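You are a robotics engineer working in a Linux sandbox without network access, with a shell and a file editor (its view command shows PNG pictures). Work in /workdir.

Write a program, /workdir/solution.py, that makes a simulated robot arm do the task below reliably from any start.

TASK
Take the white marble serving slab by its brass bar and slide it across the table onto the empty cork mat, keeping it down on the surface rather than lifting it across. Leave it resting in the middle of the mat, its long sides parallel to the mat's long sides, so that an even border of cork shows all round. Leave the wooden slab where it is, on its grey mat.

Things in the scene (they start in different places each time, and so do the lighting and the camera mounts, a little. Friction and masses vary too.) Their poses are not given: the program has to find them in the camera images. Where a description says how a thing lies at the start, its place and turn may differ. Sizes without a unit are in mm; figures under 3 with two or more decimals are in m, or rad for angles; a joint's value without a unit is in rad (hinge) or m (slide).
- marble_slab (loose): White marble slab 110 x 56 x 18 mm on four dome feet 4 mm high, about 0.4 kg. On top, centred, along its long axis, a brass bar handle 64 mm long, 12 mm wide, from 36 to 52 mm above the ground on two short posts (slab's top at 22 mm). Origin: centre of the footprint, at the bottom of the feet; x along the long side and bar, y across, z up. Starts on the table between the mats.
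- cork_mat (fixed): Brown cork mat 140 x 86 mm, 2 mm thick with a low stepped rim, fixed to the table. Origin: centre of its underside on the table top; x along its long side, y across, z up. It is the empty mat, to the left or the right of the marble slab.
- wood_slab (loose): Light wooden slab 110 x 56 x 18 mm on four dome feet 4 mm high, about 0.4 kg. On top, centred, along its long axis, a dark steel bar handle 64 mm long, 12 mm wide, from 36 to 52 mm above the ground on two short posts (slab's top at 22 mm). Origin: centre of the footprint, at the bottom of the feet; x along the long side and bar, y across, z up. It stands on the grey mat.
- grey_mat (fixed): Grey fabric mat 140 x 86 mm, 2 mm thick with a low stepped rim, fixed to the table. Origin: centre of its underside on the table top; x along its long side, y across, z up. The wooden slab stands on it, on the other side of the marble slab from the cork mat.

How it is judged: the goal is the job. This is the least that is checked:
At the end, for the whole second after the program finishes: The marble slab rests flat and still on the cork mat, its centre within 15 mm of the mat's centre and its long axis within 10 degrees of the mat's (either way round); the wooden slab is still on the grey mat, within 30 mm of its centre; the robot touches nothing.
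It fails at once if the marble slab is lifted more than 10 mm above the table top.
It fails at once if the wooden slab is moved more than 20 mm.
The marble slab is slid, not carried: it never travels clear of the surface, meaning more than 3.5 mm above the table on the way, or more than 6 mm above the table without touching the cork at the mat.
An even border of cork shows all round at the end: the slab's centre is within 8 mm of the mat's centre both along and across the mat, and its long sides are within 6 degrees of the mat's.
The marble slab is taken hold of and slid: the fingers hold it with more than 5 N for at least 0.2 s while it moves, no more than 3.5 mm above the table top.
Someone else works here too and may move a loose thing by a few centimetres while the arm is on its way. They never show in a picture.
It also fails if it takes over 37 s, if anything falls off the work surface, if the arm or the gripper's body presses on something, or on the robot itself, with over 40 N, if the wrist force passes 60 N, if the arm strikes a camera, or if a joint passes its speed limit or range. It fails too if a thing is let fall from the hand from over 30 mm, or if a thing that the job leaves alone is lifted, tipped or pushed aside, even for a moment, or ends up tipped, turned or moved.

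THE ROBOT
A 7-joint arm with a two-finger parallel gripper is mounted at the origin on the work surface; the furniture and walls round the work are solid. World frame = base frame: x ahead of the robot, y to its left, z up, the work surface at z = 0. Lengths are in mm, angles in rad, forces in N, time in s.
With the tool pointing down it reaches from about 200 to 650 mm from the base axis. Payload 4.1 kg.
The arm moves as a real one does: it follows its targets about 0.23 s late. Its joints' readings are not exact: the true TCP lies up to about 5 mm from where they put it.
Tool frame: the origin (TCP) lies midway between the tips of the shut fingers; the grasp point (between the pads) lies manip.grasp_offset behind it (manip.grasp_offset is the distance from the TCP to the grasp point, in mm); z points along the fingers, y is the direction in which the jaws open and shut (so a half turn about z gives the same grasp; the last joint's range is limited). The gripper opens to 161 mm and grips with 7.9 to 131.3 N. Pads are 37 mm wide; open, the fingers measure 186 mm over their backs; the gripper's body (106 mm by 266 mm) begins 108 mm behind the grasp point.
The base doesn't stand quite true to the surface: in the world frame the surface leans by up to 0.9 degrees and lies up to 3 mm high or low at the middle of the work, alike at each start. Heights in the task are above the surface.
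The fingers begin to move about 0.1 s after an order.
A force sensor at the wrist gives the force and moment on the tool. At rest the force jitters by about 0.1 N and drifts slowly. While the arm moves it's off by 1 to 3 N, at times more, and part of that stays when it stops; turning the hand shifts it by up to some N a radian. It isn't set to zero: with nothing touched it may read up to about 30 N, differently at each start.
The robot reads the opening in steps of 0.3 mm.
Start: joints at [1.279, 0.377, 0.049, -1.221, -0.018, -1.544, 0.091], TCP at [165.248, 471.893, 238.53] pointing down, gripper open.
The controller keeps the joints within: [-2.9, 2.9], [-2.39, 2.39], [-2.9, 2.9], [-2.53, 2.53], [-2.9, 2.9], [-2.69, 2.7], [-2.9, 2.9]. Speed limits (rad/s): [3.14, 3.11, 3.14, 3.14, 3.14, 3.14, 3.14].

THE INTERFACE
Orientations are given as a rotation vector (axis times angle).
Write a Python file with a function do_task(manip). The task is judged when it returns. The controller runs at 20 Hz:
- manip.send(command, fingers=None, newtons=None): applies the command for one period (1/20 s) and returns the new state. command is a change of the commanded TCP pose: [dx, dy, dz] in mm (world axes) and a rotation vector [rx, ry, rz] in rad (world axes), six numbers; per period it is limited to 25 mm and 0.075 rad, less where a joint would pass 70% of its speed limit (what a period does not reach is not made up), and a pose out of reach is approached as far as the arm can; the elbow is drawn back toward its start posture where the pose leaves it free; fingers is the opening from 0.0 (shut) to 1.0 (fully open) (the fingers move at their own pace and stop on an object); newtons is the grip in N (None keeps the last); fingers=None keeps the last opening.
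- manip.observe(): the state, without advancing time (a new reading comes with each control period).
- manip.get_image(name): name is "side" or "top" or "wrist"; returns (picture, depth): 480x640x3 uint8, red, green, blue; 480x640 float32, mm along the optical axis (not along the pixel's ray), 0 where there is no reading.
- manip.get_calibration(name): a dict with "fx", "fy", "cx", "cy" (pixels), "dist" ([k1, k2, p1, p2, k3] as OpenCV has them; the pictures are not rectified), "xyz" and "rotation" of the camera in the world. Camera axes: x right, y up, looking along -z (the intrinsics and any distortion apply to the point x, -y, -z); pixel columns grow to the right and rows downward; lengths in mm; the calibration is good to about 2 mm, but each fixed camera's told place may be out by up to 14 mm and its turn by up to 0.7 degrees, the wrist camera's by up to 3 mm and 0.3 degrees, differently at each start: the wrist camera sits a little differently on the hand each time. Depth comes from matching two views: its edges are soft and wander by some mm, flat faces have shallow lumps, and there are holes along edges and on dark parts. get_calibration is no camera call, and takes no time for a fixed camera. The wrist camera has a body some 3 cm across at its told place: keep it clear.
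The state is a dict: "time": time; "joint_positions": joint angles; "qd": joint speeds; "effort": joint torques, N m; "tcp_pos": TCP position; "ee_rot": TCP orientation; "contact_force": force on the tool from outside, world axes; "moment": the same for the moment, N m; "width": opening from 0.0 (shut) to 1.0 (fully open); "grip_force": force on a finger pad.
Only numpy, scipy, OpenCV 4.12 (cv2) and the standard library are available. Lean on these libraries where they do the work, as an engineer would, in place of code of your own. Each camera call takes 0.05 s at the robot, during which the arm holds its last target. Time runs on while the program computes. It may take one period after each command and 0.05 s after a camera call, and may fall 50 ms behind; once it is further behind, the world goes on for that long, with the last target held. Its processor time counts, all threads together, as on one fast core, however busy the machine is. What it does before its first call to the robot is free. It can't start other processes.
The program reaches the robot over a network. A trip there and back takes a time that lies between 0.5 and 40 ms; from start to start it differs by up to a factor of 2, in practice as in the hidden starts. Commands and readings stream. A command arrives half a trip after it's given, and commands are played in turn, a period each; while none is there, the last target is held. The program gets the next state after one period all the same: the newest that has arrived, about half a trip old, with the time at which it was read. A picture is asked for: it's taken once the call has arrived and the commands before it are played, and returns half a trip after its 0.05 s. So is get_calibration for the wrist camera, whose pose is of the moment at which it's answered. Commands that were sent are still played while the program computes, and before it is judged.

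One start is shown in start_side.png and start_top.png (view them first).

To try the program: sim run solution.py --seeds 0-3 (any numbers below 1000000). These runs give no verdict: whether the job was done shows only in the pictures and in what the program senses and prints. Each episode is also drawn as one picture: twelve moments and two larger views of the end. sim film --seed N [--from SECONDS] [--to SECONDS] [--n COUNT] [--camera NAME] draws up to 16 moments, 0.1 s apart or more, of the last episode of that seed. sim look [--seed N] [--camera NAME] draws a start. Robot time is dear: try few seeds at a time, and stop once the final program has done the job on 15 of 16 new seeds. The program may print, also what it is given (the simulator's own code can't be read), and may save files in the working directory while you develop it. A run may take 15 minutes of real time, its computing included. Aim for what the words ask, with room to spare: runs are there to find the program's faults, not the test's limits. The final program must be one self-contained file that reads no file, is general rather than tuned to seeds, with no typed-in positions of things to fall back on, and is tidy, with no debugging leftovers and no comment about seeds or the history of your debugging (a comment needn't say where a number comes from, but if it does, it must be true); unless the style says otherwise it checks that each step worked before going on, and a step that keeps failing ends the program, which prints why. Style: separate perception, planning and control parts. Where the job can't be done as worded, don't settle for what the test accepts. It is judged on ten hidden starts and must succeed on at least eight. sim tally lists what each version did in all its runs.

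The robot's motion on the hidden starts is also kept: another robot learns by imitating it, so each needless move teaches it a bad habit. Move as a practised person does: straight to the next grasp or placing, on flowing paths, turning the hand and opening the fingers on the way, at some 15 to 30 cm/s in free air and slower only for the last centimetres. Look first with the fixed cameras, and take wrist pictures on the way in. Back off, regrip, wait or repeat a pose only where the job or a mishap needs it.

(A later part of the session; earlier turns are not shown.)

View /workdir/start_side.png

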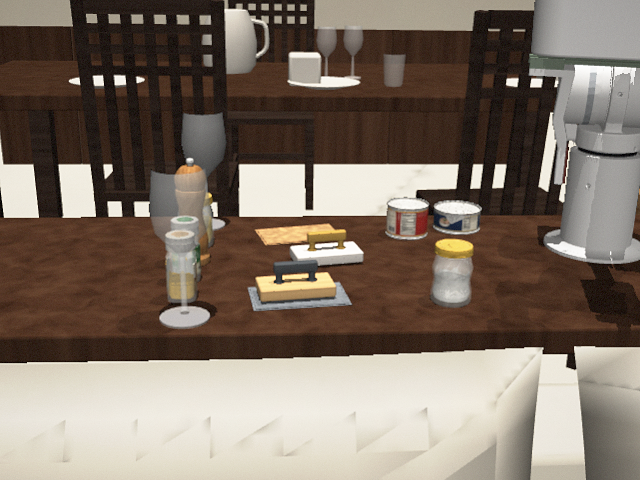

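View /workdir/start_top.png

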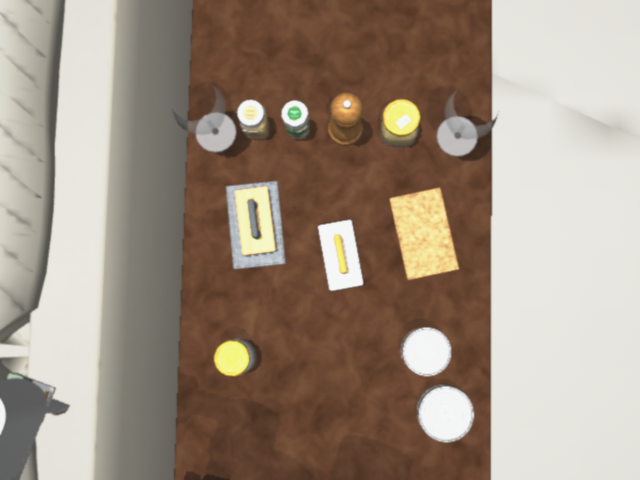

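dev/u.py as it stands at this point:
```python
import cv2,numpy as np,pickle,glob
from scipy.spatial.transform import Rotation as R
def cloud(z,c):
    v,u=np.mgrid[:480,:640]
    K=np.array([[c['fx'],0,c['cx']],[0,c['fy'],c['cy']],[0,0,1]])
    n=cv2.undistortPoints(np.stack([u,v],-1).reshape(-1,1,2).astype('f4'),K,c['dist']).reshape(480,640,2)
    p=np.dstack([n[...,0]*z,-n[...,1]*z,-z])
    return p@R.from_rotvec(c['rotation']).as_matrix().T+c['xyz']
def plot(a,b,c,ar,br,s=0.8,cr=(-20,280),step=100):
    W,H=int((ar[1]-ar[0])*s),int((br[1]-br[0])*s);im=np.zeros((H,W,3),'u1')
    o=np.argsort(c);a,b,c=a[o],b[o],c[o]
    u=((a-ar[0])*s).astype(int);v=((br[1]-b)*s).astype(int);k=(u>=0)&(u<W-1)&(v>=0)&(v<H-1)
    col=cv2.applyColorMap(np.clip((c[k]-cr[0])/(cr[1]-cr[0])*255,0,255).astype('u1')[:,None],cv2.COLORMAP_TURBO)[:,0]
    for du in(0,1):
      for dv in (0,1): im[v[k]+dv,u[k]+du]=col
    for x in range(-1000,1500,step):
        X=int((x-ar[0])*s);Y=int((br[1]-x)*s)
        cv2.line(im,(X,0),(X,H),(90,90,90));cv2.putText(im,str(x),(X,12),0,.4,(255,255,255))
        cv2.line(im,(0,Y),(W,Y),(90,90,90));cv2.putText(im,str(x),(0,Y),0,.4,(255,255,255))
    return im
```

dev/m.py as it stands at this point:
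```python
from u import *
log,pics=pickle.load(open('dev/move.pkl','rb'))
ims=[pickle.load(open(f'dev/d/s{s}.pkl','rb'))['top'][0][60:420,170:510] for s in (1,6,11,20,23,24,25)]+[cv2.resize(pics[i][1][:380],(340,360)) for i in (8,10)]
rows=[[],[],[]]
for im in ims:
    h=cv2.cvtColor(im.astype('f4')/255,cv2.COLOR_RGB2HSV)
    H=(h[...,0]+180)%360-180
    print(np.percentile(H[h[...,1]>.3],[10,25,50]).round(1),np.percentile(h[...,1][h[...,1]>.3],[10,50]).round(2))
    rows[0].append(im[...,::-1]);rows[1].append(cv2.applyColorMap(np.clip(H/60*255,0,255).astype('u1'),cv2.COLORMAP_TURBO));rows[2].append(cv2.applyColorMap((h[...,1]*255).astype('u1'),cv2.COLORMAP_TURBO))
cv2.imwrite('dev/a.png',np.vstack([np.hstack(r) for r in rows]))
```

```bash
cd /workdir; cat > solution.py <<'E'
"""Slide the marble slab by its brass bar onto the middle of the cork mat.

Lengths are in mm, angles in rad, forces in N. Work is done in the table frame: the world frame
levelled onto the measured table top. A thing's pose is (x, y, yaw); the hand's pose is
(x, y, height, yaw, lean), where lean is its turn about the jaw axis, that is along the bar.
"""
from collections import namedtuple

import cv2
import numpy as np
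from scipy import ndimage
from scipy.interpolate import BSpline
from scipy.optimize import least_squares
from scipy.spatial.transform import Rotation, Slerp

cv2.setNumThreads(1)

PERIOD = 0.05
FULL_OPENING = 161.0
BAR_WIDTH, BAR_LENGTH, BAR_MIDDLE, BAR_TOP = 12.0, 64.0, 44.0, 52.0
OPENING = 38.0          # gap between the pads when going down over the bar


class StepFailed(Exception):
    """A step did not work; the job may be taken up again."""


class GiveUp(Exception):
    """The job cannot be done safely."""


# ======================================================================================
# Geometry
# ======================================================================================

def wrap(angle, period=2 * np.pi):
    return (angle + period / 2) % period - period / 2


def ramp(value, low, high):
    return np.clip((value - low) / (high - low), 0, 1)


def smoothstep(u):
    u = np.clip(u, 0, 1)
    return u * u * (3 - 2 * u)


def turn(yaw):
    return np.array([[np.cos(yaw), -np.sin(yaw)], [np.sin(yaw), np.cos(yaw)]])


def compose(a, b):
    """The planar pose b, given in frame a, in a's parent frame."""
    return np.r_[a[:2] + turn(a[2]) @ b[:2], a[2] + b[2]]


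def relative(a, b):
    """The planar pose b as seen from a."""
    return np.r_[turn(-a[2]) @ (b[:2] - a[:2]), b[2] - a[2]]


def aligned(pose, yaw):
    """The same rectangle, taken the way round that lies nearest to yaw."""
    return np.r_[pose[:2], yaw + wrap(pose[2] - yaw, np.pi)]


def place(points, poses):
    """Body points (n, 3) at each of the planar poses (m, 3): an (m, n, 3) array."""
    poses = np.atleast_2d(poses)
    cos, sin = np.cos(poses[:, 2:3]), np.sin(poses[:, 2:3])
    x = poses[:, 0:1] + cos * points[:, 0] - sin * points[:, 1]
    y = poses[:, 1:2] + sin * points[:, 0] + cos * points[:, 1]
    return np.stack([x, y, np.broadcast_to(points[:, 2], x.shape)], axis=-1)


def box_distance(xy, pose, size):
    """Signed distance of points from a rectangle, negative inside."""
    beyond = np.abs((xy - pose[:2]) @ turn(pose[2])) - np.asarray(size) / 2
    return np.linalg.norm(np.maximum(beyond, 0), axis=-1) + np.minimum(beyond.max(axis=-1), 0)


def table_frame(plane):
    """Rotation and origin in the world of the table top z = a x + b y + c."""
    return Rotation.from_rotvec([plane[1], -plane[0], 0]), np.array([0, 0, plane[2]])


def hand_rotation(yaw, lean):
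    return Rotation.from_euler("ZYX", [yaw, lean, np.pi])


def planar(hand):
    return hand[..., [0, 1, 3]]


# Boxes round the hand in the tool frame, as (x range, y range, z range).
def finger_boxes(opening):
    gap = opening / 2
    right = [((-19, 19), (gap, gap + 13), (-45, 0)),
             ((-19, 19), (gap, gap + 22), (-120, -45)),
             ((-32, 32), (gap, gap + 52), (-135, -119))]
    return right + [(x, (-y[1], -y[0]), z) for x, y, z in right]


BODY_BOX = ((-36, 36), (-133, 133), (-273, -130))
BRACKET_BOX = ((-72, -36), (-22, 22), (-160, -122))
CAMERA_BOX = ((70, 106), (-18, 22), (-245, -209))


def box_points(box, spacing=np.inf):
    """Points on a box's faces, at most spacing apart (its corners by default)."""
    axes = [np.linspace(lo, hi, max(2, int(np.ceil((hi - lo) / spacing)) + 1)) for lo, hi in box]
    points = np.stack(np.meshgrid(*axes), axis=-1).reshape(-1, 3)
    return points[np.isclose(points[:, :, None], np.array(box)).any(axis=(1, 2))]


# ======================================================================================
# Perception
# ======================================================================================

# colour: the map that shows the thing; top, bottom: heights of its outline
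Thing = namedtuple("Thing", "name size top bottom colour")
MARBLE = Thing("marble slab", (110.0, 56.0), 21.0, 5.0, "pale")
CORK = Thing("cork mat", (140.0, 86.0), 1.0, 0.5, "cork")
GREY = Thing("grey mat", (140.0, 86.0), 1.0, 0.5, "pale")
MAT_THICKNESS = 2.0
GLASS_FOOT_RADIUS, GLASS_RADIUS, GLASS_HEIGHT = 34.0, 42.0, 205.0
REACH = 650.0


def hue_saturation(picture):
    hsv = cv2.cvtColor(picture.astype(np.float32) / 255, cv2.COLOR_RGB2HSV)
    return hsv[..., 0], hsv[..., 1]


class Lens:
    """A camera's intrinsics, with the rays through every step-th pixel."""

    def __init__(self, calibration, step):
        c = calibration
        self.matrix = np.array([[c["fx"], 0, c["cx"]], [0, c["fy"], c["cy"]], [0, 0, 1]])
        self.dist = np.asarray(c["dist"], float)
        self.step = step
        pixels = np.mgrid[0:480:step, 0:640:step][::-1].transpose(1, 2, 0).astype(np.float32)
        xy = cv2.undistortPoints(pixels.reshape(-1, 1, 2), self.matrix, self.dist)
        self.rays = np.dstack([xy.reshape(pixels.shape), np.ones(pixels.shape[:2])])

    def project(self, points):
        zero = np.zeros(3)
        return cv2.projectPoints(points, zero, zero, self.matrix, self.dist)[0][:, 0]


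def camera_pose(calibration):
    """Place and axes (x right, y down, z ahead) of a calibrated camera."""
    flip = Rotation.from_euler("x", np.pi)
    return np.asarray(calibration["xyz"], float), Rotation.from_rotvec(calibration["rotation"]) * flip


def fit_plane(points):
    """Robust fit of z = a x + b y + c."""
    design = np.c_[points[:, :2], np.ones(len(points))]
    plane = np.array([0, 0, np.median(points[:, 2])])
    for band in (25, 12, 6, 4):
        near = np.abs(design @ plane - points[:, 2]) < band
        if near.sum() < 100:
            raise StepFailed("the table top is not in view")
        plane = np.linalg.lstsq(design[near], points[near, 2], rcond=None)[0]
    return plane


class View:
    """One picture, with its camera placed relative to the table top seen in it."""

    def __init__(self, lens, picture, depth, position, rotation, visible=None):
        self.lens, self.picture = lens, picture
        self.visible = np.ones(depth.shape, np.uint8) if visible is None else visible
        some = np.s_[::lens.step, ::lens.step]
        self.has_depth = (depth[some] > 0) & (self.visible[some] > 0)
        cloud = (lens.rays * depth[some][..., None]) @ rotation.as_matrix().T + position
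        hue, saturation = hue_saturation(picture[some])
        wood = self.has_depth & (saturation > 0.3) & (np.abs(cloud[..., 2]) < 45)
        if wood.sum() < 100:
            raise StepFailed("the table top is not in view")
        self.table_hue = np.median(hue[wood])
        bare = cloud[wood & (np.abs(hue - self.table_hue) < 4)]
        self.plane = fit_plane(bare[::len(bare) // 4000 + 1])
        tilt, origin = table_frame(self.plane)
        self.cloud = (cloud - origin) @ tilt.as_matrix()
        self.position = tilt.inv().apply(position - origin)
        self.axes = (tilt.inv() * rotation).as_matrix()

    def patch(self, pose, height, half_size, cell):
        """Colour maps of a level rectangle seen from straight above; rows run along its y."""
        count = 2 * np.round(np.divide(half_size, cell)).astype(int) + 1
        steps = turn(pose[2]) * cell
        corner = pose[:2] - steps @ (count // 2)
        to_camera = self.axes.T @ np.c_[np.r_[steps, [[0, 0]]], np.r_[corner, height] - self.position]
        u, v = cv2.initUndistortRectifyMap(self.lens.matrix, self.lens.dist, np.linalg.inv(to_camera),
                                           np.eye(3), tuple(count.tolist()), cv2.CV_32FC1)
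        hue, saturation = hue_saturation(cv2.remap(self.picture, u, v, cv2.INTER_LINEAR))
        yellower = wrap(hue - self.table_hue, 360)
        return {"pale": ramp(saturation, 0.34, 0.12),
                "cork": ramp(yellower, 2, 9) * ramp(saturation, 0.1, 0.2) * (yellower < 50),
                "brass": ramp(yellower, 8, 16) * ramp(saturation, 0.25, 0.4) * (yellower < 50),
                "visible": cv2.remap(self.visible, u, v, cv2.INTER_NEAREST).astype(np.float32)}

    def heights(self, centre, half_size, cell):
        """Greatest height in each cell of the grid that patch() uses; -inf where none is seen."""
        count = 2 * int(round(half_size / cell)) + 1
        points = self.cloud[self.has_depth]
        index = np.round((points[:, :2] - centre) / cell).astype(int) + count // 2
        inside = ((index >= 0) & (index < count)).all(axis=1)
        grid = np.full(count * count, -np.inf)
        np.maximum.at(grid, index[inside, 1] * count + index[inside, 0], points[inside, 2])
        return grid.reshape(count, count).astype(np.float32)


def grid_xy(centre, half_size, cell):
    count = int(round(half_size / cell))
    line = np.arange(-count, count + 1) * cell
    return np.stack(np.meshgrid(line, line), axis=-1) + centre


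def mean_of(mask):
    return (mask / mask.sum()).astype(np.float32)


def search(view, thing, centre, radius, yaws, cell=4.0, flat=1.0):
    """Best match of a thing's colour pattern round centre: (pose, score up to 1)."""
    half_kernel = np.hypot(*thing.size) / 2 + 8
    maps = view.patch(np.r_[centre, 0], thing.top, (radius + half_kernel,) * 2, cell)
    colour = (maps[thing.colour] * flat * maps["visible"] + 0.4 * (1 - maps["visible"])).astype(np.float32)
    if thing is MARBLE:
        bar = view.patch(np.r_[centre, 0], BAR_MIDDLE, (radius + half_kernel,) * 2, cell)
        brass = (bar["brass"] * bar["visible"]).astype(np.float32)
    xy = grid_xy(0, half_kernel, cell)
    best = (None, -np.inf)
    for yaw in yaws:
        pose = np.array([0, 0, yaw])
        outside = box_distance(xy, pose, thing.size)
        inside, ring = outside < -1, (outside > 1) & (outside < 8)
        if thing is not CORK:
            inside &= outside > -13
        score = cv2.matchTemplate(colour, mean_of(inside) - 0.7 * mean_of(ring), cv2.TM_CCORR)
        if thing is MARBLE:
            on_bar = box_distance(xy, pose, (BAR_LENGTH, BAR_WIDTH)) < 0
            score = 0.7 * score + 0.3 * cv2.matchTemplate(brass, mean_of(on_bar), cv2.TM_CCORR)
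        _, peak, _, at = cv2.minMaxLoc(score)
        if peak > best[1]:
            best = (np.r_[centre + (np.array(at) - len(score) // 2) * cell, yaw], peak)
    return best


def edge_points(view, thing, pose, band):
    """Outline points within band of where pose puts them: rows of (side, along, outward offset)."""
    cell, found = 0.5, []
    for side in range(4):
        reach, span = thing.size[side % 2] / 2, thing.size[1 - side % 2] / 2 - 5
        edge = compose(compose(pose, np.array([0, 0, side * np.pi / 2])), np.array([reach, 0, 0]))
        faces_camera = relative(edge, view.position)[0] > 0
        maps = view.patch(edge, thing.bottom if faces_camera else thing.top, (band + 2, span), cell)
        hidden = maps["visible"] < 1
        if thing is CORK:
            hidden |= maps["pale"] > 0.7
        hidden = ndimage.maximum_filter(hidden, (5, 7))[::6]
        fall = -np.gradient(cv2.GaussianBlur(maps[thing.colour], (0, 0), 1.5, sigmaY=2.5)[::6], cell, axis=1)
        fall[hidden] = 0
        column = fall.argmax(axis=1)
        row = np.flatnonzero(fall.max(axis=1) > 0.06)
        found.append(np.c_[np.full(len(row), side), row * 6 * cell - span,
                           (column[row] - fall.shape[1] // 2) * cell])
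    return np.vstack(found)


def fit_outline(view, thing, pose):
    """Refine a rough pose on the thing's edges; None if too little of its outline agrees."""
    for band in (9, 4):
        side, along, offset = edge_points(view, thing, pose, band).T
        if len(side) < 25:
            return None
        # unknowns: shift in x and y, turn, and a small even growth that blur gives the outline
        design = np.c_[np.cos(side * np.pi / 2), np.sin(side * np.pi / 2), -along / 50, np.ones(len(side))]
        weight = np.ones(len(side))
        for scale in (4, 2, 1, 0.7, 0.7):
            normal = design.T @ (design * weight[:, None]) + np.diag([0.01, 0.01, 0.01, 3])
            change = np.linalg.solve(normal, design.T @ (weight * offset))
            misfit = design @ change - offset
            weight = 1 / (1 + (misfit / scale) ** 2)
        pose = compose(pose, change[:3] / [1, 1, 50])
    good = np.abs(misfit) < 1.5
    ends, sides = good[side % 2 == 0].sum(), good[side % 2 == 1].sum()
    return pose if ends >= 9 and sides >= 20 and good.mean() > 0.6 and abs(change[3]) < 2.5 else None


def track(view, thing, expected, radius, spread):
    """A thing's pose, within radius and +-spread of where it is expected; None if not seen."""
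    yaws = expected[2] + np.linspace(-spread, spread, 2 * int(spread / 0.1) + 1)
    pose, score = search(view, thing, expected[:2], radius, yaws)
    pose = fit_outline(view, thing, pose) if score > 0.4 else None
    return None if pose is None else aligned(pose, expected[2])


class Scene:
    """The things on the table: first from the top camera, then corrected by the wrist camera."""

    CELL = 4.0
    HALF = 400.0

    def __init__(self, view):
        self.centre = np.array([REACH * 2 / 3, view.position[1]])
        seen = view.heights(self.centre, self.HALF, self.CELL)
        flat = (np.abs(ndimage.median_filter(seen, 3)) < 12).astype(np.float32)
        self.slab = self._find(view, MARBLE, (seen > -20) & (seen < 60))
        self.cork = self._find(view, CORK, flat)
        self.grey = self._find(view, GREY, (seen > -20) & (seen < 60), required=False)
        self.heights = self._clutter(view, seen, flat)
        self.mapped = {CORK: self.cork, GREY: self.grey}
        self.offset = np.zeros(2)       # from the top camera's map to the robot's frame

    def _find(self, view, thing, level, required=True):
        half_kernel = np.hypot(*thing.size) / 2 + 8
        pose, score = search(view, thing, self.centre, self.HALF - half_kernel,
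                             np.arange(0, np.pi, np.pi / 24), self.CELL, level)
        pose = fit_outline(view, thing, pose) if score > 0.5 else None
        if pose is None and required:
            raise StepFailed(f"the top camera does not show the {thing.name}")
        return pose

    def _clutter(self, view, seen, flat):
        """Height map of all that the slab and the hand must keep away from."""
        xy = grid_xy(self.centre, self.HALF, self.CELL)
        unseen = np.isinf(seen)
        heights = np.where(unseen, ndimage.maximum_filter(seen, 3), seen)
        heights[heights < 13] = 0
        table = ndimage.label(ndimage.binary_closing(seen > -20, iterations=4))[0]
        table = ndimage.binary_fill_holes(table == np.bincount(table[table > 0]).argmax())
        heights[~table] = 13
        heights[ndimage.distance_transform_edt(~table) * self.CELL > 40] = 0
        heights[(box_distance(xy, self.slab, MARBLE.size) < 10) & (heights < 32)] = 0
        heights[(box_distance(xy, self.slab, MARBLE.size) < 0) & (heights < 70)] = 0
        heights[(box_distance(xy, self.cork, CORK.size) < 0) & (heights < 32)] = 0
        if self.grey is not None:
            on_grey = box_distance(xy, self.grey, GREY.size) < 0
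            heights[on_grey] = np.maximum(heights[on_grey], 13)
        for foot in self._glass_feet(view, xy, flat):
            heights[np.linalg.norm(xy - foot, axis=-1) < GLASS_RADIUS] = GLASS_HEIGHT
        return heights

    def _glass_feet(self, view, xy, flat):
        """Depth misses most of a wine glass, so it is found by its foot: a flat, pale disc."""
        pale = view.patch(np.r_[self.centre, 0], 3, (self.HALF,) * 2, self.CELL)["pale"] > 0.45
        radius = np.linalg.norm(grid_xy(0, GLASS_FOOT_RADIUS + 10, self.CELL), axis=-1) - GLASS_FOOT_RADIUS
        disc, ring = mean_of(radius < -1), mean_of((radius > 2) & (radius < 10))
        score = cv2.filter2D(pale.astype(np.float32), -1, disc - 0.6 * ring)
        score[cv2.filter2D(flat * pale, -1, disc) < 0.4] = 0
        return xy[(score > 0.6) & (score == ndimage.maximum_filter(score, 15))]

    def update_mats(self, view):
        """Use whichever mat is in view to bring the map into the robot's frame."""
        for thing in (CORK, GREY):
            if self.mapped[thing] is None:
                continue
            pose = track(view, thing, self.mapped[thing] + np.r_[self.offset, 0], 30, 0)
            if pose is not None:
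                change = pose[:2] - self.mapped[thing][:2] - self.offset
                self.offset = self.offset + change
                self.slab = self.slab + np.r_[change, 0]
                self.cork = pose if thing is CORK else self.cork + np.r_[change, 0]
                return


class WristCamera:
    """Turns a wrist picture and the tool's pose at that moment into a View."""

    def __init__(self, calibration, tool_position, tool_rotation):
        self.lens = Lens(calibration, 8)
        position, rotation = camera_pose(calibration)
        self.position = tool_rotation.inv().apply(position - tool_position)
        self.rotation = tool_rotation.inv() * rotation

    def view(self, picture, depth, tool_position, tool_rotation, opening):
        return View(self.lens, picture, depth, tool_position + tool_rotation.apply(self.position),
                    tool_rotation * self.rotation, self._past_hand(opening))

    def _past_hand(self, opening):
        visible = np.ones((480, 640), np.uint8)
        for box in finger_boxes(opening):
            corners = self.rotation.inv().apply(box_points(box) - self.position)
            hull = cv2.convexHull(self.lens.project(corners).astype(np.int32))
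            cv2.fillConvexPoly(visible, hull, 0)
            cv2.polylines(visible, [hull], True, 0, 10)
        body_edge = self.rotation.inv().apply([[BODY_BOX[0][1], 0, BODY_BOX[2][1]]] - self.position)
        visible[int(self.lens.project(body_edge)[0, 1]):] = 0
        return visible


# ======================================================================================
# Planning
# ======================================================================================

Plan = namedtuple("Plan", "lean path cost clearance")   # path: slab poses, yaw being the hand's
LEANS = np.radians([0, 8, -8, 16, -16, 24, -24])
HAND_MARGIN, SLAB_MARGIN = 28.0, 16.0
SLAB_POINTS = box_points(((-55, 55), (-28, 28), (8, 9)), 14)[::2]
HAND_POINTS = np.vstack([box_points(box, 27) for box in finger_boxes(OPENING) + [BRACKET_BOX, CAMERA_BOX]]
                        + [box_points(BODY_BOX[:2] + ((-190, BODY_BOX[2][1]),), 27)])
TURN_RADIUS = 230.0     # travel that a turn of one radian counts as in free air
FEET = np.array([[x, y, 0.0] for x in (-45, 45) for y in (-19, 19)])


class Obstacles:
    """Distance from any point to the clutter."""

    LAYER = 8.0
    FAR = 48.0

    def __init__(self, scene):
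        self.scene = scene
        self.corner = scene.centre - scene.HALF
        layers = []
        for level in np.arange(0, scene.heights.max() + self.FAR + self.LAYER, self.LAYER):
            solid = (scene.heights > max(level - self.LAYER / 2, 0)).astype(np.uint8)
            outside, inside = (cv2.distanceTransform(m, cv2.DIST_L2, 5) for m in (1 - solid, solid))
            signed = np.where(solid, 0.5 - inside, np.minimum(outside, 99) - 0.5) * scene.CELL
            layers.append(np.minimum(signed, self.FAR))
        self.field = np.array(layers, np.float32)
        squared = np.maximum(self.field, 0) ** 2
        for up in range(1, int(self.FAR / self.LAYER)):
            self.field[up:] = np.minimum(self.field[up:], np.sqrt(squared[:-up] + (up * self.LAYER) ** 2))

    def distance(self, points):
        cells = (points[..., :2] - self.corner - self.scene.offset) / self.scene.CELL
        index = [points[..., 2] / self.LAYER, cells[..., 1], cells[..., 0]]
        return ndimage.map_coordinates(self.field, index, order=1, mode="nearest")

    def hand_clearance(self, hands):
        """Least distance of the hand at each of the hand poses."""
        euler = np.c_[hands[:, 3:5], np.full(len(hands), np.pi)]
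        axes = Rotation.from_euler("ZYX", euler).as_matrix()
        return self.distance(HAND_POINTS @ axes.transpose(0, 2, 1) + hands[:, None, :3]).min(axis=1)


def grasp_pose(slab, lean, grasp_offset):
    """Hand pose that has the pads on the middle of the bar, their lower corners well off the slab."""
    along, _, down = hand_rotation(0, lean).apply([0, 0, grasp_offset])
    x, y, yaw = compose(slab, np.array([along, 0, 0]))
    return np.array([x, y, BAR_MIDDLE + 1 + down + 10 * abs(np.sin(lean)), yaw, lean])


class SlidePlanner:
    """Chooses the grasp and a smooth path along which both the slab and the hand keep clear."""

    SAMPLES = 14

    def __init__(self, obstacles, grasp_offset):
        self.obstacles = obstacles
        self.hands = {}
        for lean in LEANS:
            origin = grasp_pose(np.zeros(3), lean, grasp_offset)[:3]
            axes = hand_rotation(0, lean)
            self.hands[lean] = (axes.apply(HAND_POINTS) + origin, axes.apply([[0, 0, -450.0]]) + origin)

    def _clearances(self, poses, lean):
        return (self.obstacles.distance(place(self.hands[lean][0], poses)).min(axis=1),
                self.obstacles.distance(place(SLAB_POINTS, poses)).min(axis=1))

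    def _penalties(self, poses, lean):
        """Residuals for coming near the clutter, or near the ends of the arm's reach or turn."""
        hand, slab = self._clearances(poses, lean)
        wrist = np.linalg.norm(place(self.hands[lean][1], poses)[:, 0, :2], axis=1)
        twist = np.abs(poses[:, 2] - np.arctan2(poses[:, 1], poses[:, 0]))
        return np.maximum(0, np.r_[HAND_MARGIN - hand, 3 * (10 - hand), SLAB_MARGIN - slab, 3 * (6 - slab),
                                   (wrist - REACH + 10) / 2, (260 - wrist) / 4, 100 * (twist - 2.4)])

    @staticmethod
    def _curve(start, goal, bends, count):
        """A cubic Bezier curve whose inner control points are moved off the straight line by bends."""
        control = np.linspace(start, goal, 4)
        control[1:3] += bends.reshape(2, 3) / [1, 1, 100]
        return BSpline([0] * 4 + [1] * 4, control, 3)(np.linspace(0, 1, count))

    def path(self, start, goal, lean):
        def residuals(bends):
            inner = self._curve(start, goal, bends, self.SAMPLES)[1:-1]
            return np.r_[0.06 * bends, 0.6 * self._penalties(inner, lean)]

        def cost(bends):
            return np.sum(residuals(bends) ** 2)

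        bends = np.zeros(6)
        if cost(bends) > 10:
            aside = turn(np.pi / 2) @ (goal - start)[:2] / max(np.linalg.norm((goal - start)[:2]), 1)
            guesses = [np.tile(np.r_[aside * far, early], 2) for far in (0, 40, -40, 90, -90, 150, -150)
                       for early in (0, 40, -40)]
            bends = least_squares(residuals, min(guesses, key=cost) + 1.0, x_scale=20, diff_step=0.02,
                                  ftol=0.02, max_nfev=8).x
        poses = self._curve(start, goal, bends, 80)
        hand, slab = self._clearances(poses[::2], lean)
        # The slab's own start and goal are given, however near they lie to other things.
        slab_gain = slab.min() - min(slab[0], slab[-1], 0)
        return Plan(lean, poses, cost(bends), min(hand.min(), slab_gain + 3))

    def plan(self, slab, mat, hand):
        """The cheapest way to take the slab from the hand's present pose and slide it home."""
        options = []
        for lean in LEANS:
            for start_yaw in aligned(slab, 0)[2] + np.array([0, -np.pi, np.pi]):
                start = np.r_[slab[:2], start_yaw]
                nearest = aligned(mat, start_yaw)
                further = nearest - [0, 0, np.copysign(np.pi, nearest[2] - start_yaw)]
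                for goal in (nearest, further):
                    effort = (20 * abs(start_yaw - hand[3]) + 15 * abs(goal[2]) + 90 * (goal[2] - start_yaw) ** 2
                              + 200 * abs(lean) + 60 * abs(lean - hand[4]))
                    options.append((effort, start, goal, lean))
        best = None
        for effort, start, goal, lean in sorted(options, key=lambda option: option[0]):
            if best is not None and effort >= best.cost:
                break
            effort += np.sum(self._penalties(np.array([start, goal]), lean) ** 2)
            if effort < (np.inf if best is None else best.cost):
                plan = self.path(start, goal, lean)
                if best is None or plan.cost + effort < best.cost:
                    best = plan._replace(cost=plan.cost + effort)
        if best.clearance < 2:
            raise GiveUp("there is no way to slide the slab onto the mat without touching other things")
        return best


class Trajectory:
    """Hand poses in time, as fast as the speed limits allow, with corrections blended in."""

    def __init__(self, poses, limits, acceleration, turn_radius=TURN_RADIUS, start_speed=0.0):
        self.poses = poses
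        steps = np.linalg.norm(np.diff(poses, axis=0) * [1, 1, 1, turn_radius, TURN_RADIUS], axis=1) + 1e-6
        speed = np.r_[start_speed, np.broadcast_to(limits, len(poses))[1:-1], 0.0]
        for i, step in enumerate(steps):
            speed[i + 1] = min(speed[i + 1], np.sqrt(speed[i] ** 2 + 2 * acceleration * step))
        for i, step in reversed(list(enumerate(steps))):
            speed[i] = min(speed[i], np.sqrt(speed[i + 1] ** 2 + 2 * acceleration * step))
        self.times = np.r_[0, np.cumsum(2 * steps / (speed[:-1] + speed[1:]))]
        self.duration = self.times[-1]
        self.goal = poses[-1].copy()
        self.shifts = []

    def at(self, time):
        pose = np.array([np.interp(time, self.times, column) for column in self.poses.T])
        return pose + sum(shift * smoothstep((time - begin) / span) for begin, span, shift in self.shifts)

    def velocity(self, time):
        return (self.at(time) - self.at(time - PERIOD)) / PERIOD

    def retarget(self, time, goal):
        span = np.clip(self.duration - time - 0.5, 0.3, 0.7)
        self.shifts.append((time, span, goal - self.goal))
        self.goal = goal
        self.duration = max(self.duration, time + span)


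def plan_approach(obstacles, hand, velocity, grasp):
    """One sweep from the hand's pose and velocity that ends straight down over the bar."""
    away = np.linalg.norm((grasp - hand)[:2])
    wanted = min(40.0, obstacles.hand_clearance(np.array([hand, grasp])).min() - 2)
    lowest = np.clip(0.5 * (hand[2] + grasp[2]) + 0.1 * away, grasp[2] + 65, 180)
    for height in np.arange(lowest, 340, 25):
        lead = hand + 0.15 * velocity
        cruise = np.r_[0.3 * lead[:2] + 0.7 * grasp[:2], max(height, 0.5 * (height + lead[2])), grasp[3:]]
        control = [hand, lead, cruise] + [np.r_[grasp[:2], z, grasp[3:]]
                                          for z in (height, grasp[2] + 45, grasp[2] + 20, grasp[2])]
        if height > lowest or hand[2] < BAR_TOP + 15:
            control.insert(2, np.r_[lead[:2], max(height, lead[2]), lead[3:]])
        knots = np.r_[0, 0, 0, np.linspace(0, 1, len(control) - 2), 1, 1, 1]
        poses = BSpline(knots, np.array(control), 3)(np.linspace(0, 1, 150))
        if obstacles.hand_clearance(poses[::4]).min() >= wanted:
            limits = np.interp(np.linalg.norm(poses[:, :3] - grasp[:3], axis=1), [15, 70, 200], [70, 150, 270])
            speed = np.linalg.norm(velocity * [1, 1, 1, TURN_RADIUS, TURN_RADIUS])
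            return Trajectory(poses, limits, 550, start_speed=speed)
    raise GiveUp("there is no clear way down to the bar")


def mat_rise(slabs, mat):
    """How far the mat raises the slab's highest foot at each of the slab poses."""
    outside = box_distance(place(FEET, slabs)[..., :2], mat, CORK.size).min(axis=1)
    return MAT_THICKNESS * ramp(outside, 2, -8)


def plan_slide(slabs, mat, hand):
    """The hand's motion that moves the slab along its path, slowing down for the mat's rim."""
    hold = relative(slabs[0], planar(hand))
    x, y, yaw = np.array([compose(slab, hold) for slab in slabs]).T
    rise = mat_rise(slabs, mat)
    poses = np.c_[x, y, hand[2] + rise - rise[0], yaw, np.full(len(x), hand[4])]
    to_rim = box_distance(place(FEET, slabs)[..., :2], mat, CORK.size).min(axis=1)
    return Trajectory(poses, np.interp(to_rim, [3, 35], [70, 140]), 250, turn_radius=90)


def plan_line(start, goal, speed):
    return Trajectory(np.linspace(start, goal, 40), speed, 550)


# ======================================================================================
# Control
# ======================================================================================

class Arm:
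    """Sends table-frame hand poses to the robot and keeps its recent readings."""

    def __init__(self, manip):
        self.manip = manip
        self.states = [manip.observe()]
        self.plane = np.zeros(3)            # the table plane in use, which eases toward seen_plane
        self.seen_plane = np.zeros(3)
        self.camera = WristCamera(manip.get_calibration("wrist"), *self.tool())
        self.opening, self.grip = OPENING, 30.0
        self.target = np.zeros(5)
        self.resync()

    @property
    def state(self):
        return self.states[-1]

    @property
    def time(self):
        return self.state["time"]

    @property
    def gap(self):
        return self.state["width"] * FULL_OPENING

    def tool(self):
        return self.state["tcp_pos"], Rotation.from_rotvec(self.state["ee_rot"])

    def pose_of(self, position, rotation, plane):
        tilt, origin = table_frame(plane)
        yaw, lean, _ = (tilt.inv() * rotation).as_euler("ZYX")
        return np.r_[tilt.inv().apply(position - origin), self.target[3] + wrap(yaw - self.target[3]), lean]

    def pose(self):
        return self.pose_of(*self.tool(), self.plane)

    def resync(self):
        """Take the measured pose as the commanded one; for an arm at rest in free air."""
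        self.position, self.rotation = self.tool()
        self.target = self.pose()

    def force(self, count=1):
        return np.mean([state["contact_force"] for state in self.states[-count:]], axis=0)

    def send(self, target):
        self.plane = self.plane + 0.3 * (self.seen_plane - self.plane)
        tilt, origin = table_frame(self.plane)
        move = tilt.apply(target[:3]) + origin - self.position
        spin = (tilt * hand_rotation(*target[3:]) * self.rotation.inv()).as_rotvec()
        share = 1 / max(1, np.linalg.norm(move) / 22, np.linalg.norm(spin) / 0.07)
        self.position = self.position + share * move
        self.rotation = Rotation.from_rotvec(share * spin) * self.rotation
        self.target = target
        self.states.append(self.manip.send(share * np.r_[move, spin], self.opening / FULL_OPENING, self.grip))

    def wait_until(self, done, timeout):
        deadline = self.time + timeout
        while not done() and self.time < deadline:
            self.send(self.target)
        return done()

    def speed(self):
        before, now = self.states[-2:]
        return np.linalg.norm(now["tcp_pos"] - before["tcp_pos"]) / max(now["time"] - before["time"], 0.01)

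    def play(self, trajectory):
        for time in np.arange(PERIOD, trajectory.duration + PERIOD, PERIOD):
            self.send(trajectory.at(time))

    def look(self):
        """A wrist view, and the hand's pose when it was taken."""
        before = self.state
        picture, depth = self.manip.get_image("wrist")
        self.states.append(self.manip.observe())
        share = np.clip(1 - PICTURE_AGE / max(self.time - before["time"], PERIOD), 0, 1)
        position = (1 - share) * before["tcp_pos"] + share * self.state["tcp_pos"]
        rotation = Slerp([0, 1], Rotation.from_rotvec([before["ee_rot"], self.state["ee_rot"]]))(share)
        view = self.camera.view(picture, depth, position, rotation, self.gap)
        return view, self.pose_of(position, rotation, view.plane)


PICTURE_AGE = 0.05
E
cat > dev/t.py <<'E'
import sys,time;sys.path.insert(0,'.')
from u import *
import solution as S
ims=[]
fs=sorted(glob.glob('dev/d/s*.pkl'),key=lambda f:int(f[7:-4]))
for f in fs:
    d=pickle.load(open(f,'rb'));im,z,c=d['top']
    t=time.process_time();v=S.View(S.Lens(c,2),im,z,*S.camera_pose(c));t1=time.process_time()
    try: sc=S.Scene(v)
    except Exception as e: print(f,e);continue
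    t2=time.process_time();ob=S.Obstacles(sc);pl=S.SlidePlanner(ob,11.5);t3=time.process_time()
    hand=np.array([165,472,238,1.23,0])
    try:p=pl.plan(sc.slab,sc.cork,hand)
    except S.GiveUp as e: print(f,e);p=None
    t4=time.process_time()
    H=cv2.applyColorMap(np.clip(sc.heights*1.2,0,255).astype('u1'),cv2.COLORMAP_TURBO);H=cv2.resize(H,None,fx=3,fy=3,interpolation=0)
    px=lambda q:np.round(((q[...,:2]-sc.centre+400)/4+.5)*3).astype('i4')
    rect=lambda pose,s:px(S.place(np.array([[1,1,0],[1,-1,0],[-1,-1,0],[-1,1,0]])*[s[0]/2,s[1]/2,0],pose)[0])
    for q,s in((sc.cork,S.CORK.size),(sc.grey,S.CORK.size)):
        if q is not None: cv2.polylines(H,[rect(q,s)],True,(0,200,255))
    if p:
        for q in p.path[[0,20,40,60,79]]: cv2.polylines(H,[rect(q,S.MARBLE.size)],True,(255,255,255))
        for q in p.path[[0,79]]: cv2.polylines(H,[rect(S.compose(q,np.array([140*np.sin(p.lean),0,0])),(72,266))],True,(0,255,0))
        tr=S.plan_approach(ob,hand,np.zeros(5),S.grasp_pose(p.path[0],p.lean,11.5));t5=time.process_time()
        h,s=pl._clearances(p.path,p.lean)
        print(f[6:-4],sc.slab.round(1),sc.cork.round(1),sc.grey is not None,'lean',np.degrees(p.lean).round(),'yaw',np.degrees(p.path[[0,-1],2]).round(),'cost',round(p.cost),'hand',h.min().round(),'slab',s[[0,-1]].round(),s.min().round(),'T',tr.duration.round(1),tr.poses[:,2].max().round(),np.diff([t,t1,t2,t3,t4,t5]).round(2))
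    H=H[::-1][60:540,100:560].copy();cv2.putText(H,f[6:-4],(5,25),0,.8,(255,255,255),2);ims.append(H)
while len(ims)%6: ims.append(ims[0]*0)
cv2.imwrite('dev/a.png',np.vstack([np.hstack(ims[i:i+6]) for i in range(0,len(ims),6)]))
E
OMP_NUM_THREADS=1 OPENBLAS_NUM_THREADS=1 python3 dev/t.py
cat > dev/t2.py <<'E'
import sys,time;sys.path.insert(0,'.')
from u import *
import solution as S
from scipy.spatial.transform import Slerp
log,pics=pickle.load(open('dev/move.pkl','rb'))
n,im,z,c,a,b,e=pics[0];sc=S.Scene(S.View(S.Lens(c,2),im,z,*S.camera_pose(c)));print(sc.slab,sc.cork,sc.grey)
n,im,z,c,a,b,e=pics[8];cam=S.WristCamera(c,e['tcp_pos'],R.from_rotvec(e['ee_rot']))
np.set_printoptions(precision=3,suppress=True)
for n,im,z,c,a,b,e in pics:
  if n=='wrist':
    for age in (0,0.025,0.05):
        k=1-age/(b['time']-a['time']);t=time.process_time()
        v=cam.view(im,z,a['tcp_pos']*(1-k)+k*b['tcp_pos'],Slerp([0,1],R.from_rotvec([a['ee_rot'],b['ee_rot']]))(k),b['width']*161)
        r=[S.track(v,S.MARBLE,sc.slab,75,.5),S.track(v,S.CORK,sc.cork,30,0),S.track(v,S.GREY,sc.grey,30,0)]
        print(round(b['time'],2),age,np.degrees(v.plane[:2]),(v.plane@[450,60,1]).round(1),*r,round(time.process_time()-t,3))
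cv2.imwrite('dev/b.png',(im*(0.4+0.6*v.visible[...,None]))[...,::-1])
E
OMP_NUM_THREADS=1 OPENBLAS_NUM_THREADS=1 python3 dev/t2.py
```

View /workdir/dev/a.png

View /workdir/dev/b.png

```text
s0 [509.7 159.5   1.4] [409.6 203.9   2.9] True lean 0.0 yaw [ 78. -14.] cost 242 hand 35.0 slab [22. 45.] 19.0 T 3.3 238.0 [0.02 0.1  0.04 0.   0.01]
s1 [514.2  78.7   3. ] [ 5.602e+02 -5.570e+01  2.000e-01] True lean -24.0 yaw [-7. 13.] cost 150 hand 31.0 slab [48. 19.] 19.0 T 3.8 238.0 [0.01 0.09 0.03 0.09 0.  ]
s2 [464.   52.4   2.1] [419.  198.    2.9] True lean -24.0 yaw [-59. -12.] cost 681 hand 10.0 slab [ 9. 18.] 9.0 T 4.2 238.0 [0.01 0.09 0.03 0.35 0.  ]
s3 [530.1  14.9   1.2] [ 464.6 -112.1    0. ] True lean -8.0 yaw [69.  3.] cost 196 hand 23.0 slab [22. 47.] 22.0 T 3.6 238.0 [0.01 0.09 0.03 0.09 0.  ]
s6 [525.7  81.2   2.5] [ 4.378e+02  1.933e+02 -1.000e-01] True lean -24.0 yaw [-35.  -3.] cost 1447 hand 1.0 slab [48. 48.] 24.0 T 4.0 238.0 [0.01 0.09 0.02 0.27 0.01]
s7 [535.2  -2.2   2.7] [564.2 -97.7   3. ] True lean 0.0 yaw [-27.  -7.] cost 46 hand 28.0 slab [48. 30.] 30.0 T 4.1 238.0 [0.01 0.09 0.02 0.03 0.01]
s9 [448.9  19.7   2.1] [5.561e+02 1.040e+01 1.000e-01] True lean -8.0 yaw [-62.   8.] cost 218 hand 29.0 slab [42. 29.] 29.0 T 4.3 238.0 [0.01 0.09 0.03 0.01 0.01]
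s11 [431.8  -8.5   1.4] [446.1 163.3   2.9] True lean 0.0 yaw [ 78. -13.] cost 237 hand 28.0 slab [17. 46.] 17.0 T 3.5 238.0 [0.01 0.09 0.03 0.   0.  ]
s14 [461.6  80.5   0.7] [5.858e+02 3.740e+01 2.000e-01] True lean -16.0 yaw [43. 11.] cost 119 hand 33.0 slab [17. 23.] 14.0 T 3.3 238.0 [0.01 0.09 0.03 0.1  0.  ]
s16 [476.3  63.    2.2] [ 4.882e+02 -1.381e+02 -1.000e-01] True lean -24.0 yaw [127.  -4.] cost 800 hand 14.0 slab [32. 25.] 25.0 T 3.5 238.0 [0.01 0.1  0.03 0.21 0.01]
s18 [493.2 119.5   2.5] [426.9 -19.1   2.9] True lean 0.0 yaw [-36. -12.] cost 57 hand 48.0 slab [21. 48.] 21.0 T 3.9 238.0 [0.01 0.1  0.03 0.   0.  ]
s20 [492.4 113.3   1.5] [ 465.1 -148.6    0. ] True lean -8.0 yaw [-92.   1.] cost 477 hand 22.0 slab [ 8. 18.] 8.0 T 4.5 238.0 [0.01 0.1  0.03 0.24 0.  ]
dev/d/s21.pkl there is no way to slide the slab onto the mat without touching other things
dev/d/s23.pkl there is no way to slide the slab onto the mat without touching other things
s24 [448.    4.1   3. ] [407.  -88.9   0. ] True lean 0.0 yaw [-10.   0.] cost 86 hand 45.0 slab [42.  9.] 9.0 T 3.8 238.0 [0.01 0.09 0.02 0.   0.  ]
s25 [558.9  -6.6   2.9] [ 5.014e+02  2.231e+02 -1.000e-01] True lean 0.0 yaw [-11.  -3.] cost 77 hand 23.0 slab [11. 48.] 11.0 T 4.1 238.0 [0.01 0.09 0.02 0.   0.  ]
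s28 [ 4.176e+02  1.030e+02 -1.000e-01] [570.9 138.4   2.9] True lean -16.0 yaw [ -5. -13.] cost 104 hand 32.0 slab [25. 21.] 21.0 T 3.5 238.0 [0.01 0.09 0.03 0.04 0.  ]
s29 [449.5 -25.3   0.5] [ 4.579e+02 -1.035e+02  1.000e-01] True lean 0.0 yaw [28.  5.] cost 31 hand 46.0 slab [48. 33.] 33.0 T 3.6 238.0 [0.01 0.09 0.03 0.   0.  ]
[4.96583098e+02 8.50023588e+01 1.34994315e-02] [459.9674603  -53.02289938   3.01807664] [539.60219455 234.38057438   2.88965912]
1.48 0 [ 0.076 -0.178] 2.8 [486.656  46.549  -0.032] [443.754 -89.205   2.973] None 0.017
1.48 0.025 [ 0.082 -0.18 ] 3.5 [486.851  57.164  -0.012] [446.697 -79.463   2.993] [533.941 204.76    2.861] 0.021
1.48 0.05 [ 0.088 -0.182] 4.1 [486.955  67.846   0.008] [449.661 -69.639   3.013] [531.132 216.515   2.883] 0.022
1.95 0 [-0.019 -0.237] 2.6 [488.531  54.496  -0.019] [447.479 -82.069   2.984] [536.76  201.779   2.856] 0.022
1.95 0.025 [ 0.002 -0.222] 3.3 [487.111  62.586  -0.003] [448.419 -74.626   3.001] [533.038 210.718   2.873] 0.022
1.95 0.05 [ 0.023 -0.205] 4.0 [485.73   70.859   0.015] [449.37  -67.116   3.018] [529.077 219.536   2.888] 0.021
2.39 0 [-0.037 -0.306] 2.6 [471.258  32.144  -0.012] [448.983 -78.452   2.991] [536.64  206.126   2.862] 0.022
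2.39 0.025 [-0.035 -0.297] 3.0 [469.667  37.025   0.001] [448.731 -73.777   3.002] [532.887 211.785   2.873] 0.022
2.39 0.05 [-0.033 -0.289] 3.4 [468.033  42.      0.012] [448.401 -69.1     3.015] [529.335 217.492   2.886] 0.021
3.42 0 [-0.067 -0.309] 3.3 [467.085  43.379   0.015] [447.714 -67.758   3.018] [527.262 219.025   2.889] 0.02
3.42 0.025 [-0.065 -0.307] 3.3 [467.117  43.438   0.016] [447.746 -67.681   3.019] [527.292 219.168   2.89 ] 0.025
3.42 0.05 [-0.064 -0.306] 3.3 [467.151  43.494   0.015] [447.787 -67.62    3.019] [527.321 219.306   2.89 ] 0.022
4.15 0 [-0.077 -0.347] -4.5 [467.159  43.162   0.016] [447.758 -67.934   3.019] [527.309 218.964   2.89 ] 0.022
4.15 0.025 [-0.073 -0.332] -1.4 [467.155  43.267   0.017] [447.748 -67.778   3.019] [527.28  219.036   2.889] 0.022
4.15 0.05 [-0.068 -0.318] 1.8 [467.115  43.487   0.014] [447.741 -67.646   3.019] [527.305 219.231   2.889] 0.021
5.22 0 [-0.068 -0.324] 3.3 [467.198  43.957   0.016] [447.7   -67.07    3.019] [527.032 219.815   2.891] 0.021
5.22 0.025 [-0.072 -0.323] 3.3 [467.177  43.98    0.015] [447.686 -67.059   3.019] [527.035 219.831   2.891] 0.021
5.22 0.05 [-0.076 -0.322] 3.3 [467.178  43.995   0.015] [447.702 -67.032   3.018] [526.992 219.852   2.891] 0.022
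7.56 0 [-0.141 -0.007] 3.2 [467.908  46.98    0.015] None [528.032 222.466   2.893] 0.017
7.56 0.025 [-0.139 -0.011] 3.2 [467.889  46.956   0.014] None [528.109 222.401   2.89 ] 0.018
7.56 0.05 [-0.137 -0.015] 3.2 [467.911  46.867   0.016] None [528.177 222.296   2.889] 0.018
[ WARN:0@0.801] global loadsave.cpp:1063 imwrite_ Unsupported depth image for selected encoder is fallbacked to CV_8U.
```

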